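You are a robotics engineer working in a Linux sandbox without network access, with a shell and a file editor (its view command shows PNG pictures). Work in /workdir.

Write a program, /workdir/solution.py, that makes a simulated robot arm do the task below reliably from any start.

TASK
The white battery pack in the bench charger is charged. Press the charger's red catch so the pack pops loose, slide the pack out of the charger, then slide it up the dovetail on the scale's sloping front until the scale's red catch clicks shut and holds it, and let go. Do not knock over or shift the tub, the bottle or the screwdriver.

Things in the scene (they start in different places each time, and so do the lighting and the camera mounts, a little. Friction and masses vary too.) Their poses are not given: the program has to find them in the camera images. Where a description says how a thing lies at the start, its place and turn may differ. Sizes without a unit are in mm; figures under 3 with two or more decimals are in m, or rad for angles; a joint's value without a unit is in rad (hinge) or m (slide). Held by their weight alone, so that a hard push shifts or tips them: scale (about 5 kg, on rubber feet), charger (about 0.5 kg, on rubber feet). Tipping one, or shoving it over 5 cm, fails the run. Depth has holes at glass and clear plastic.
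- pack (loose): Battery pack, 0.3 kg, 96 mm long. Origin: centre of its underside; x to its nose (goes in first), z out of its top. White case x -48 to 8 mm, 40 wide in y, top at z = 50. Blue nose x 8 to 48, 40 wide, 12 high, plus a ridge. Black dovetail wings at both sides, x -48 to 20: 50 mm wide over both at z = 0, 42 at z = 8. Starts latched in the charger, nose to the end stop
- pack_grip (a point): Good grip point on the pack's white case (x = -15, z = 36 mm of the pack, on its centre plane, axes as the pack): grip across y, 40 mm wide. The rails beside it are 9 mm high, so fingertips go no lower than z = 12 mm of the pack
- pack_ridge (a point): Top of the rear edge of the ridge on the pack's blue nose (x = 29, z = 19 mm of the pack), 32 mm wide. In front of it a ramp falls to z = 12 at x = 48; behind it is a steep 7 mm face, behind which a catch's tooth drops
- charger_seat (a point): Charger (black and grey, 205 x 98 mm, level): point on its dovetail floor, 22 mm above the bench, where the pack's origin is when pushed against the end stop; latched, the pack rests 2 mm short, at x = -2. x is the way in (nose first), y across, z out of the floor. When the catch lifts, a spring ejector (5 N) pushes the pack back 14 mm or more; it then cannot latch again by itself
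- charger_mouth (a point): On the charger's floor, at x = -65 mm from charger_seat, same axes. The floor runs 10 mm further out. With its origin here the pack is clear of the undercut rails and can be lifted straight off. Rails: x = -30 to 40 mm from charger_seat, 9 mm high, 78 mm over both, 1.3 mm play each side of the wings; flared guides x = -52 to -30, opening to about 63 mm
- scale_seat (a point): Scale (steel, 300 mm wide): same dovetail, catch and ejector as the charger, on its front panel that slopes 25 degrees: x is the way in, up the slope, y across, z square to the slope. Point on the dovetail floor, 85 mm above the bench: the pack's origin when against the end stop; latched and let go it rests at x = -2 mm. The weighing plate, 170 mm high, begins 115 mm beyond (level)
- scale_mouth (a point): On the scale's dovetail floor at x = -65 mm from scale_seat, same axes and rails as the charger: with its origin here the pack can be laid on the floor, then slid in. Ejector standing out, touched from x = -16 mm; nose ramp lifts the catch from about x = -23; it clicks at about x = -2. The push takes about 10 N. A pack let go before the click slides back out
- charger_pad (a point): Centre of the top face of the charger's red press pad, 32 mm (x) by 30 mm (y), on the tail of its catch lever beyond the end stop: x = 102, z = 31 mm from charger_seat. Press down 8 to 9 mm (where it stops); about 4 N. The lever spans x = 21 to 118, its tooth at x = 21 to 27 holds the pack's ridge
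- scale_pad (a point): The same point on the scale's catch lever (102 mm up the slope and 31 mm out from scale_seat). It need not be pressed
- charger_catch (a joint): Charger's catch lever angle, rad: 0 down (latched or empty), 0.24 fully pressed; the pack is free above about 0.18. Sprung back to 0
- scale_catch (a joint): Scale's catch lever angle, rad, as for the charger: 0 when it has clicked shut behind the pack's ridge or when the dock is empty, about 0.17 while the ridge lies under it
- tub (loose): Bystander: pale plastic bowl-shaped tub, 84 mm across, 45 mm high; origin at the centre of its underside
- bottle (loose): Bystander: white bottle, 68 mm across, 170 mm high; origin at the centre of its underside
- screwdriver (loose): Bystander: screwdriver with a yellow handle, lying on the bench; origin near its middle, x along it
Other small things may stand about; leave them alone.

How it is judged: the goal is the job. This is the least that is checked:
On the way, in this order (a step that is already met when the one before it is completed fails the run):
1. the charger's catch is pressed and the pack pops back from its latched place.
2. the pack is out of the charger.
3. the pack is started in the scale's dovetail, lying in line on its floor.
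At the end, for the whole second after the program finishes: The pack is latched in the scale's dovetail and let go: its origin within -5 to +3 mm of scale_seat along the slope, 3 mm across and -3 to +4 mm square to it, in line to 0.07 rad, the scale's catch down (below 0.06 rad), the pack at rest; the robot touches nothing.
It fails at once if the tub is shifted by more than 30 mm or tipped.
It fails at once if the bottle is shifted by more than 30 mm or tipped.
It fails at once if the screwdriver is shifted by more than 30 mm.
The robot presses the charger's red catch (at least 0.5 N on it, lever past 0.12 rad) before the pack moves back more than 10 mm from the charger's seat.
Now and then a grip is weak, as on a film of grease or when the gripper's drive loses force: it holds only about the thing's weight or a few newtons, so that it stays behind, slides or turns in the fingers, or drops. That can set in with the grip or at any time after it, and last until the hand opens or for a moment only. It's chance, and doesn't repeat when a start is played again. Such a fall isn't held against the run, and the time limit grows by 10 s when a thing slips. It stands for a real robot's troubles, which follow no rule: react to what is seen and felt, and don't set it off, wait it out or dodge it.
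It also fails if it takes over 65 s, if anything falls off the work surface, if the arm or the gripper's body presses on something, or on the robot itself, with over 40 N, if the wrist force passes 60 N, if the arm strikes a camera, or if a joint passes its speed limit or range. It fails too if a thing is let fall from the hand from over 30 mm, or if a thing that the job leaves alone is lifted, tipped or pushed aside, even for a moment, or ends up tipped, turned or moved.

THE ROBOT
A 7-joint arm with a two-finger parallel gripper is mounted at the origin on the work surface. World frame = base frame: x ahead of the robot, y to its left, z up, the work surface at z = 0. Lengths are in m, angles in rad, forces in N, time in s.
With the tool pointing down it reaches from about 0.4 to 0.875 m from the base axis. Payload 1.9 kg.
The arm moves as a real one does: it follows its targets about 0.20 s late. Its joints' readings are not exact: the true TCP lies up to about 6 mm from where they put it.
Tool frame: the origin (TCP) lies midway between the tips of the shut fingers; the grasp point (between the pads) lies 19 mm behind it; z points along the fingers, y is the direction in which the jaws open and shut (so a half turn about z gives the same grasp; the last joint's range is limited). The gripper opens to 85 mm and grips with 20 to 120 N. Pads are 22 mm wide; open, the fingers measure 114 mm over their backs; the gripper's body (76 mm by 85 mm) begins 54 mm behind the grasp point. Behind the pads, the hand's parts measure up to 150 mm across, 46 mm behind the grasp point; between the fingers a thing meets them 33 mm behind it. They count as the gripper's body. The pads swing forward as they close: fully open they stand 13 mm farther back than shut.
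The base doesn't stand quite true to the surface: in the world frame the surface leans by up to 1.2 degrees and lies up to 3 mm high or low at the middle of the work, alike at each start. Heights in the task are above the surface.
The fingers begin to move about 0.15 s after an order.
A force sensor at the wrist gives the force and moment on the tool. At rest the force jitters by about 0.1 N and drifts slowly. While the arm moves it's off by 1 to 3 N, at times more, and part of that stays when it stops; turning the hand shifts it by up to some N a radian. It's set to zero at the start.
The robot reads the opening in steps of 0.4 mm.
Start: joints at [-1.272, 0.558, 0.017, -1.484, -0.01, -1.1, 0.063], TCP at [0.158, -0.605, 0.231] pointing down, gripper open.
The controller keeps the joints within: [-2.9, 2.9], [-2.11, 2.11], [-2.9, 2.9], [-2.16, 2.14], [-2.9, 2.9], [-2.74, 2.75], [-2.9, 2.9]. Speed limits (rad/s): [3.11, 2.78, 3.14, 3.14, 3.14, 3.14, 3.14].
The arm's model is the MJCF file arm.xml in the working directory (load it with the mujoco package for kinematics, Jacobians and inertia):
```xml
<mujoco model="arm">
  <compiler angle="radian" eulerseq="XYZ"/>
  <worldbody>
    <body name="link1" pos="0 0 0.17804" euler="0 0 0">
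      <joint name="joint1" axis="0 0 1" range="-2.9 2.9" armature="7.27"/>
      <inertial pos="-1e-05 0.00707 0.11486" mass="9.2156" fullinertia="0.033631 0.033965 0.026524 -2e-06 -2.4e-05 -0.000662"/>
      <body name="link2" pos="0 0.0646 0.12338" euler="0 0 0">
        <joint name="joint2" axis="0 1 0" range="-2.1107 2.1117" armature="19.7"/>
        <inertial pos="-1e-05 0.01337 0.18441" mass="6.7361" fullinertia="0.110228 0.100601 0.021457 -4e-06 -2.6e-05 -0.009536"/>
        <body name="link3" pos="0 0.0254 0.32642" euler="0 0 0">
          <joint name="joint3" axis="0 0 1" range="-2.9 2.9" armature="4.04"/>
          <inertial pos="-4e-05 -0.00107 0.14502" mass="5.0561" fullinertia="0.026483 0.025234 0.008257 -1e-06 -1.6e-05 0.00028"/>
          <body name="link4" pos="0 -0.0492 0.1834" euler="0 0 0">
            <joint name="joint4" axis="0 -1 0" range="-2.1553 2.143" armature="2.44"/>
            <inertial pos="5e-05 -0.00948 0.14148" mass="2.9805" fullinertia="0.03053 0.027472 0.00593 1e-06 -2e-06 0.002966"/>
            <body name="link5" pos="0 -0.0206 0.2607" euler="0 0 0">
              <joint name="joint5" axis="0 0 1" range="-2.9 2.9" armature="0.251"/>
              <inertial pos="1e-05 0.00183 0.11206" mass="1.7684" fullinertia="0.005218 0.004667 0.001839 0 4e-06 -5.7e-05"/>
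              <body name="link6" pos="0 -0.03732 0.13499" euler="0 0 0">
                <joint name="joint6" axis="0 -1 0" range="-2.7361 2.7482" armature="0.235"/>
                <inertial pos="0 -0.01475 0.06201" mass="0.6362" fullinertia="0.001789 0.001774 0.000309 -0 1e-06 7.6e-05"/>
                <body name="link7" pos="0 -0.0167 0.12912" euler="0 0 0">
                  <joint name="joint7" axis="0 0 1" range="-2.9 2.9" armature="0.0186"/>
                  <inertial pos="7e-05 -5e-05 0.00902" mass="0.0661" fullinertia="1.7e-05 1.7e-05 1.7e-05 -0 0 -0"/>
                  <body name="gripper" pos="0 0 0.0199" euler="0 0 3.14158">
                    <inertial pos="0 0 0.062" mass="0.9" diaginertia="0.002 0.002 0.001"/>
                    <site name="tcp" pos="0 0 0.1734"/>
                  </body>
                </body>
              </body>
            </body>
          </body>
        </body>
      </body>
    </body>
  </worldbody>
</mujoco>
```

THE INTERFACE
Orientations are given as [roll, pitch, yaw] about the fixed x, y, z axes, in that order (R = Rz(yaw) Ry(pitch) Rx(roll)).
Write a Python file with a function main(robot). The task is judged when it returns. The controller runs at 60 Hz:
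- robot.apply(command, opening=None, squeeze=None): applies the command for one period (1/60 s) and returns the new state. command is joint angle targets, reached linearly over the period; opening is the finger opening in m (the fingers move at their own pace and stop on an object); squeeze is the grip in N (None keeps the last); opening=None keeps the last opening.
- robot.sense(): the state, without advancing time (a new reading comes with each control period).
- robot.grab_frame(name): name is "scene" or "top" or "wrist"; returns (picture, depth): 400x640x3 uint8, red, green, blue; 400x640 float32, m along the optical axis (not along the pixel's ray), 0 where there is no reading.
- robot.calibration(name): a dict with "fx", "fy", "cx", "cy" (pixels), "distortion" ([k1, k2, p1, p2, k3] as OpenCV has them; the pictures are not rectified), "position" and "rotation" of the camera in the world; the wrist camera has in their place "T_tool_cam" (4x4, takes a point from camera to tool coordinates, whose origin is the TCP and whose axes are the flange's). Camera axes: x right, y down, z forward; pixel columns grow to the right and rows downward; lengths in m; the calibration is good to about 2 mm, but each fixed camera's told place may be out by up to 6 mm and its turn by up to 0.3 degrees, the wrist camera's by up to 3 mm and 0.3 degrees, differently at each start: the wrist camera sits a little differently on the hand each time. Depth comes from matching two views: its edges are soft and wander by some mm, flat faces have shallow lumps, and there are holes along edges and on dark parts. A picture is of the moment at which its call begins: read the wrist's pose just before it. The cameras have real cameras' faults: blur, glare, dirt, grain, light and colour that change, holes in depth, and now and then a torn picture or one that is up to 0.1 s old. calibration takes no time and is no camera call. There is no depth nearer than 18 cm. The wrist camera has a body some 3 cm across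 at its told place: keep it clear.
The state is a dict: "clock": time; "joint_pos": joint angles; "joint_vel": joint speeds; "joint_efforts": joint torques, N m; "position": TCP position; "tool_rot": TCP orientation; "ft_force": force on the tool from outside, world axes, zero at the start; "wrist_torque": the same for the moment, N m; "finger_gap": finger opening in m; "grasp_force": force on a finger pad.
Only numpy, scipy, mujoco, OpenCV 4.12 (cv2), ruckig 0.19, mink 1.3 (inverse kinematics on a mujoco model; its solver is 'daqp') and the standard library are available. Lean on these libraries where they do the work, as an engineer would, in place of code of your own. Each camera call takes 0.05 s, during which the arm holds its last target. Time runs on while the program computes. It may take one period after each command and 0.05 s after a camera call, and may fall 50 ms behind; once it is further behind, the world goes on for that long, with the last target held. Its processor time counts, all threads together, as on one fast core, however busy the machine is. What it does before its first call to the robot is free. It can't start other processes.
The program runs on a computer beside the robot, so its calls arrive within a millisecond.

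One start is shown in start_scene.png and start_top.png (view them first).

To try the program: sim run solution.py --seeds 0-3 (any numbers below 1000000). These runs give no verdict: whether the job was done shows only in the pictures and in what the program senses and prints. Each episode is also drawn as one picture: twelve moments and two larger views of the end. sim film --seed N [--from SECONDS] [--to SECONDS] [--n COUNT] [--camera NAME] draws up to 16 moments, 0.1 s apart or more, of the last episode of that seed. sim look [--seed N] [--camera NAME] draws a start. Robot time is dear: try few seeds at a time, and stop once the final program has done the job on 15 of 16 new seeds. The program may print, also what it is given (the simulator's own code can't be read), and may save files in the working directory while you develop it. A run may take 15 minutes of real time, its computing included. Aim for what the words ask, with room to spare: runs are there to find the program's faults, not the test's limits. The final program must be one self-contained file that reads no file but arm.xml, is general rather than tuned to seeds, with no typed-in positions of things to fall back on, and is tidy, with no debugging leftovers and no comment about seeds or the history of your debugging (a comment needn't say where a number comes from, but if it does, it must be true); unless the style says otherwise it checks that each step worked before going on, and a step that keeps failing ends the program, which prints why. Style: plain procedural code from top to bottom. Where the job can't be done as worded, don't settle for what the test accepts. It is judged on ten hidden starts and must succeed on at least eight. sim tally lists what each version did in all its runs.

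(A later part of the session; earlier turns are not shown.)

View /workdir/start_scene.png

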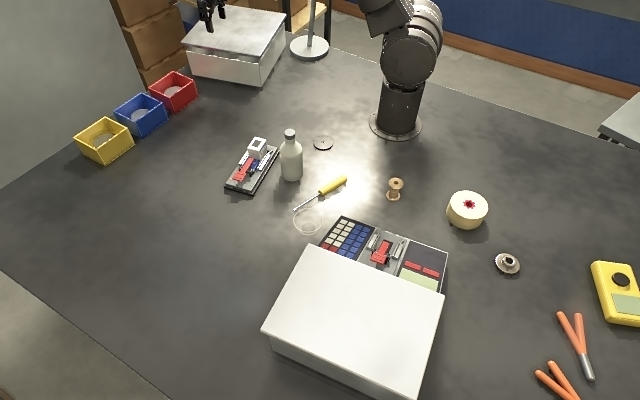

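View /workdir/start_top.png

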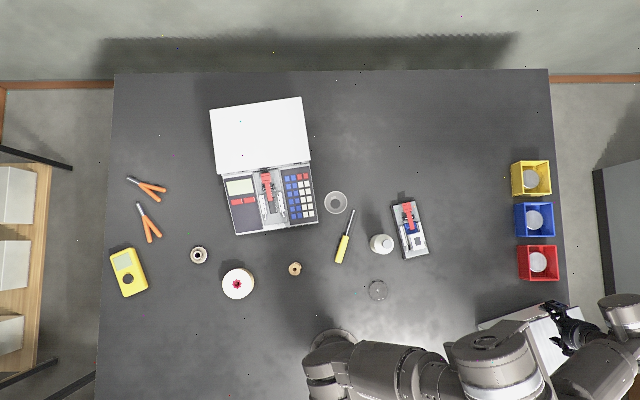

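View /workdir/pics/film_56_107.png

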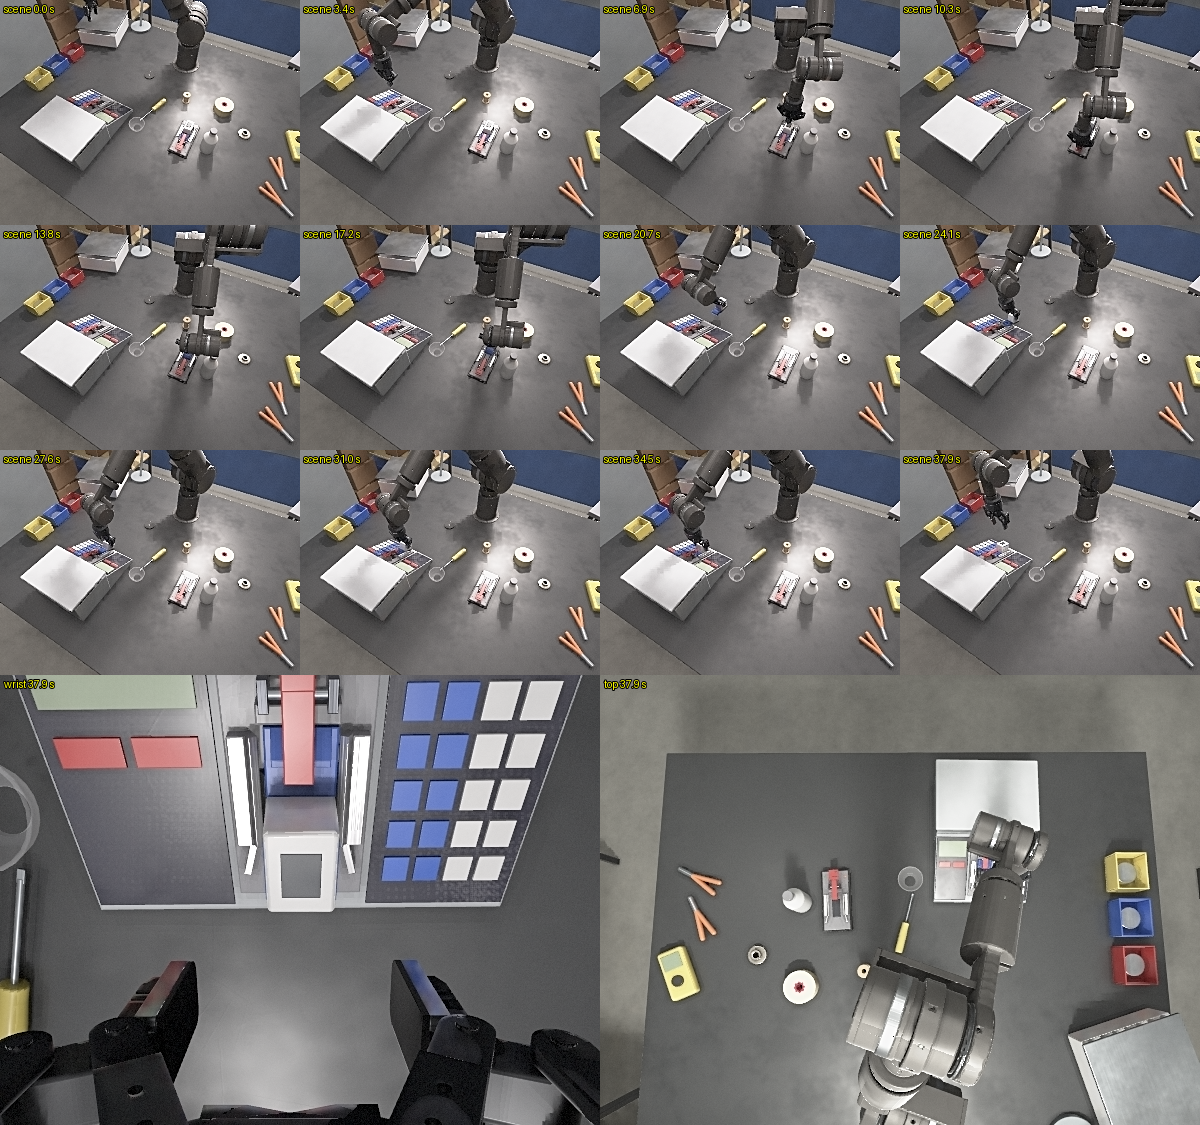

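```bash
cd /workdir && sim run solution.py --seeds 108-115 2>&1 | tail -120; sim tally | tail -2
```

```text
seed 108: ran (34.23 s, 1.0 s of it while the program computed)
  peaks (forces smoothed over 0.04 s; joint_speed as a share of its limit): {'wrist_N': 17.97, 'joint_speed': 0.43}
  printed:
      3.3 s  scale measured, 84% of the points fit
      6.2 s  charger measured, 87% of the points fit
     11.7 s  pack popped loose
     16.8 s  carrying it 60 mm above the bench
     24.2 s  the scale's floor met -1.6 mm from where it was seen
     30.4 s  pack pushed against the end stop
     32.7 s  done: the pack is latched in the scale
seed 109: ran (37.13 s, 1.27 s of it while the program computed)
  peaks (forces smoothed over 0.04 s; joint_speed as a share of its limit): {'wrist_N': 15.57, 'joint_speed': 0.41}
  printed:
      4.5 s  scale measured, 85% of the points fit
      7.2 s  charger measured, 87% of the points fit
     12.9 s  pack popped loose
     18.0 s  carrying it 91 mm above the bench
     27.2 s  the scale's floor met -0.1 mm from where it was seen
     33.3 s  pack pushed against the end stop
     35.6 s  done: the pack is latched in the scale
seed 110: ran (36.5 s, 0.93 s of it while the program computed)
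  peaks (forces smoothed over 0.04 s; joint_speed as a share of its limit): {'wrist_N': 16.09, 'joint_speed': 0.38}
  printed:
      3.9 s  scale measured, 86% of the points fit
      6.8 s  charger measured, 87% of the points fit
     12.8 s  pack popped loose
     17.9 s  carrying it 116 mm above the bench
     26.4 s  the scale's floor met -0.7 mm from where it was seen
     32.7 s  pack pushed against the end stop
     35.0 s  done: the pack is latched in the scale
seed 111: ran (33.99 s, 0.92 s of it while the program computed)
  peaks (forces smoothed over 0.04 s; joint_speed as a share of its limit): {'wrist_N': 15.65, 'joint_speed': 0.45}
  printed:
      3.4 s  scale measured, 85% of the points fit
      6.2 s  charger measured, 86% of the points fit
     11.8 s  pack popped loose
     16.6 s  carrying it 68 mm above the bench
     24.0 s  the scale's floor met -0.7 mm from where it was seen
     30.2 s  pack pushed against the end stop
     32.5 s  done: the pack is latched in the scale
seed 112: ran (34.46 s, 1.07 s of it while the program computed)
  peaks (forces smoothed over 0.04 s; joint_speed as a share of its limit): {'wrist_N': 15.3, 'joint_speed': 0.4}
  printed:
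      3.5 s  scale measured, 86% of the points fit
      6.4 s  charger measured, 86% of the points fit
     12.2 s  pack popped loose
     17.2 s  carrying it 60 mm above the bench
     24.4 s  the scale's floor met -0.2 mm from where it was seen
     30.6 s  pack pushed against the end stop
     32.9 s  done: the pack is latched in the scale
seed 113: stopped at 46.99 s: the arm or the gripper's body pressed on something with over 40 N (arm forearm on table_c0) (46.99 s, 1.19 s of it while the program computed)
  peaks (forces smoothed over 0.04 s; joint_speed as a share of its limit): {'wrist_N': 22.53, 'joint_speed': 0.63}
  printed:
      3.4 s  scale measured, 85% of the points fit
      6.4 s  charger measured, 87% of the points fit
     12.3 s  pack popped loose
     17.4 s  carrying it 60 mm above the bench
     25.0 s  the scale's floor met +0.5 mm from where it was seen
     33.5 s  pack pushed against the end stop
seed 114: ran (37.43 s, 1.12 s of it while the program computed)
  peaks (forces smoothed over 0.04 s; joint_speed as a share of its limit): {'wrist_N': 18.59, 'joint_speed': 0.42}
  printed:
      4.4 s  scale measured, 86% of the points fit
      7.4 s  charger measured, 87% of the points fit
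     13.0 s  pack popped loose
     17.8 s  carrying it 116 mm above the bench
     27.3 s  the scale's floor met -0.7 mm from where it was seen
     33.5 s  pack pushed against the end stop
     35.9 s  done: the pack is latched in the scale
seed 115: ran (36.47 s, 1.13 s of it while the program computed)
  peaks (forces smoothed over 0.04 s; joint_speed as a share of its limit): {'wrist_N': 17.64, 'joint_speed': 0.42}
  printed:
      4.3 s  scale measured, 85% of the points fit
      7.1 s  charger measured, 87% of the points fit
     12.7 s  pack popped loose
     17.6 s  carrying it 120 mm above the bench
     26.5 s  the scale's floor met +0.3 mm from where it was seen
     32.6 s  pack pushed against the end stop
     34.9 s  done: the pack is latched in the scale
seed 108 drawn, picture: /workdir/pics/film_64_108.png
seed 109 drawn, picture: /workdir/pics/film_64_109.png
seed 110 drawn, picture: /workdir/pics/film_64_110.png
seed 111 drawn, picture: /workdir/pics/film_64_111.png
seed 112 drawn, picture: /workdir/pics/film_64_112.png
seed 113 drawn, picture: /workdir/pics/film_64_113.png
seed 114 drawn, picture: /workdir/pics/film_64_114.png
seed 115 drawn, picture: /workdir/pics/film_64_115.png
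8 run
version 17, i_fast.py: 1 runs, on seeds 14; peak wrist force 17 N, highest fall 92 mm, largest shift of a thing to be left alone 0 mm
version 18, solution.py as it stands: 16 runs, on seeds 100-115; peak wrist force 38 N, highest fall 11 mm, largest shift of a thing to be left alone 0 mm
```

View /workdir/pics/film_64_113.png

```bash
cd /workdir && sim film --seed 113 --from 30 --to 47 --n 16; cat inj.py; cat plot.py; ls *.py
```

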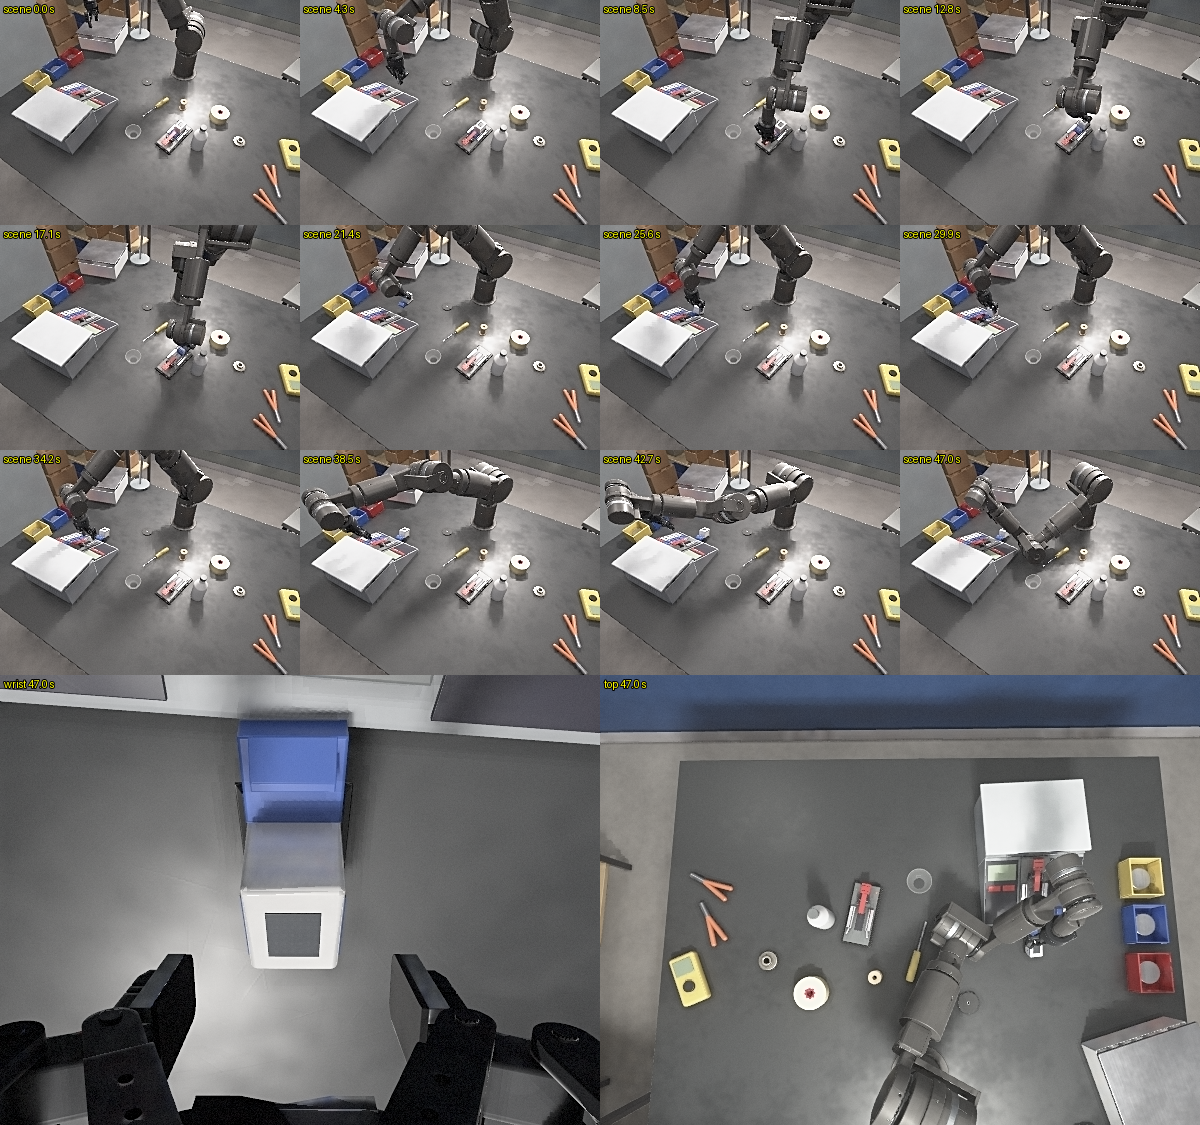

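```text
picture: /workdir/pics/part_4_113.png
import sys;sys.path.insert(0,'/workdir')
import harness, solution as S, numpy as np
def drop_in(r,name,delay,hold=30):
    f=getattr(S,name);st={'n':None,'done':False}
    def g(*a,**k):
        if st['n'] is None: st['n']=0
        return f(*a,**k)
    setattr(S,name,g)
    def hook(o):
        if st['n'] is None or st['done']: return o
        st['n']+=1
        if st['n']<delay*60: return o
        if st['n']<delay*60+hold: return .050
        st['done']=True;print('INJECTED DROP');return 0.
    r.hook=hook
def once(name,fn):
    f=getattr(S,name);st=[0]
    def g(*a,**k):
        st[0]+=1
        return fn(f,*a,**k) if st[0]==1 else f(*a,**k)
    setattr(S,name,g)
def fake_weak(f,arm,world,tare):
    S.push(arm,world.scale,S.X,.075,.025,18,tare);return False
def bad_y(f,arm):
    w=f(arm);w.scale=w.scale@S.pose(y=.003);return w
def run(robot,mode,STOP=False):
    def setup(r):
        if mode=='carry': drop_in(r,'carry',1.4)
        if mode=='fast': drop_in(r,'carry',2.5)
        if mode=='hover': drop_in(r,'lay_on_floor',1.8)
        if mode=='slide': drop_in(r,'slide_home',2.8)
        if mode=='lift': drop_in(r,'slide_out',0.01,36)
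        if mode=='late': drop_in(r,'slide_home',3.6)
        if mode=='early': drop_in(r,'slide_home',1.2)
        if STOP:
            f=S.look_for_pack
            def g(arm,world,guess):
                t=S.travel
                n=[0]
                def tt(*a,**k):
                    n[0]+=1
                    if n[0]>1: raise RuntimeError('not found at first look')
                    return t(*a,**k)
                S.travel=tt
                f(arm,world,S.on_bench(world,guess));raise RuntimeError('found')
            S.look_for_pack=g
        if mode=='weak': once('slide_home',fake_weak)
        if mode=='y': once('locate_docks',bad_y)
    harness.main(robot,setup)
import pickle,sys,numpy as np,cv2
from solution import *
np.set_printoptions(precision=1,suppress=True,linewidth=200)
o=pickle.load(open(sys.argv[1],'rb'))
for a in sys.argv[2:]:
    a,b,fr,st=a.split(',');D=o['loc'][fr];print('---')
    for q,s in [l for l in o['log'] if float(a)<=l[1]['clock']<=float(b)][::int(st)]:
        T=inv(D)@pose(*s['position'],*s['tool_rot'])@inv(GRIP)
        print(round(s['clock'],2),T[:3,3]*1000,Rotation.from_matrix(T[:3,:3]).as_euler('xyz',degrees=True),s['ft_force']@D[:3,:3],s['wrist_torque']@D[:3,:3]*100,round(s['finger_gap']*1000,1),round(s['grasp_force']))
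I=[]
for n,s,(im,d) in o['fr'][3::3]:
    im=im[...,::-1].copy();cv2.drawContours(im,cv2.findContours(cv2.medianBlur((d>0).astype(np.uint8),3),cv2.RETR_LIST,1)[0],-1,(0,255,0));cv2.putText(im,f"{s['clock']:.1f}",(5,20),0,.7,(0,0,255),2);I.append(im)
I=I[-9:]
while len(I)%3:I.append(I[0]*0)
cv2.imwrite('m.png',np.vstack([np.hstack(I[i:i+3]) for i in range(0,len(I),3)]))
base.py
harness.py
i_carry.py
i_fast.py
i_hover.py
i_lift.py
i_short.py
i_slide.py
i_weak.py
i_y.py
ident.py
inj.py
j_carry.py
j_early.py
j_hover.py
j_slide.py
k.py
k2.py
per.py
plot.py
probe0.py
probe1.py
solution.py
t1.py
t2.py
t3.py
t4.py
t5.py
t6.py
v0.py
v1.py
v2.py
v3.py
v4.py
v5.py
v_before_righting.py
```

View /workdir/pics/part_4_113.png

```bash
cd /workdir && sim film --seed 113 --from 26 --to 35 --n 16 --camera wrist
```

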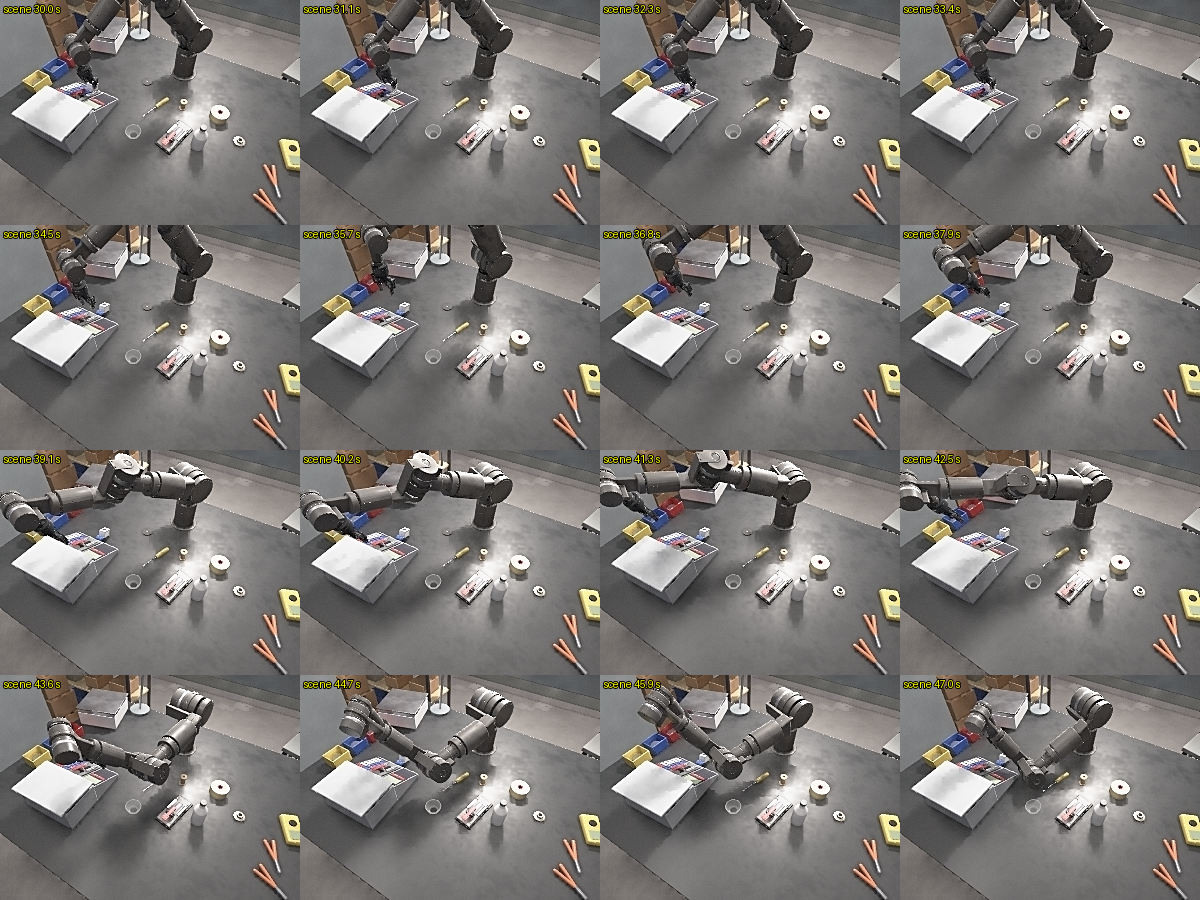

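```text
picture: /workdir/pics/part_5_113.png
```

View /workdir/pics/part_5_113.png

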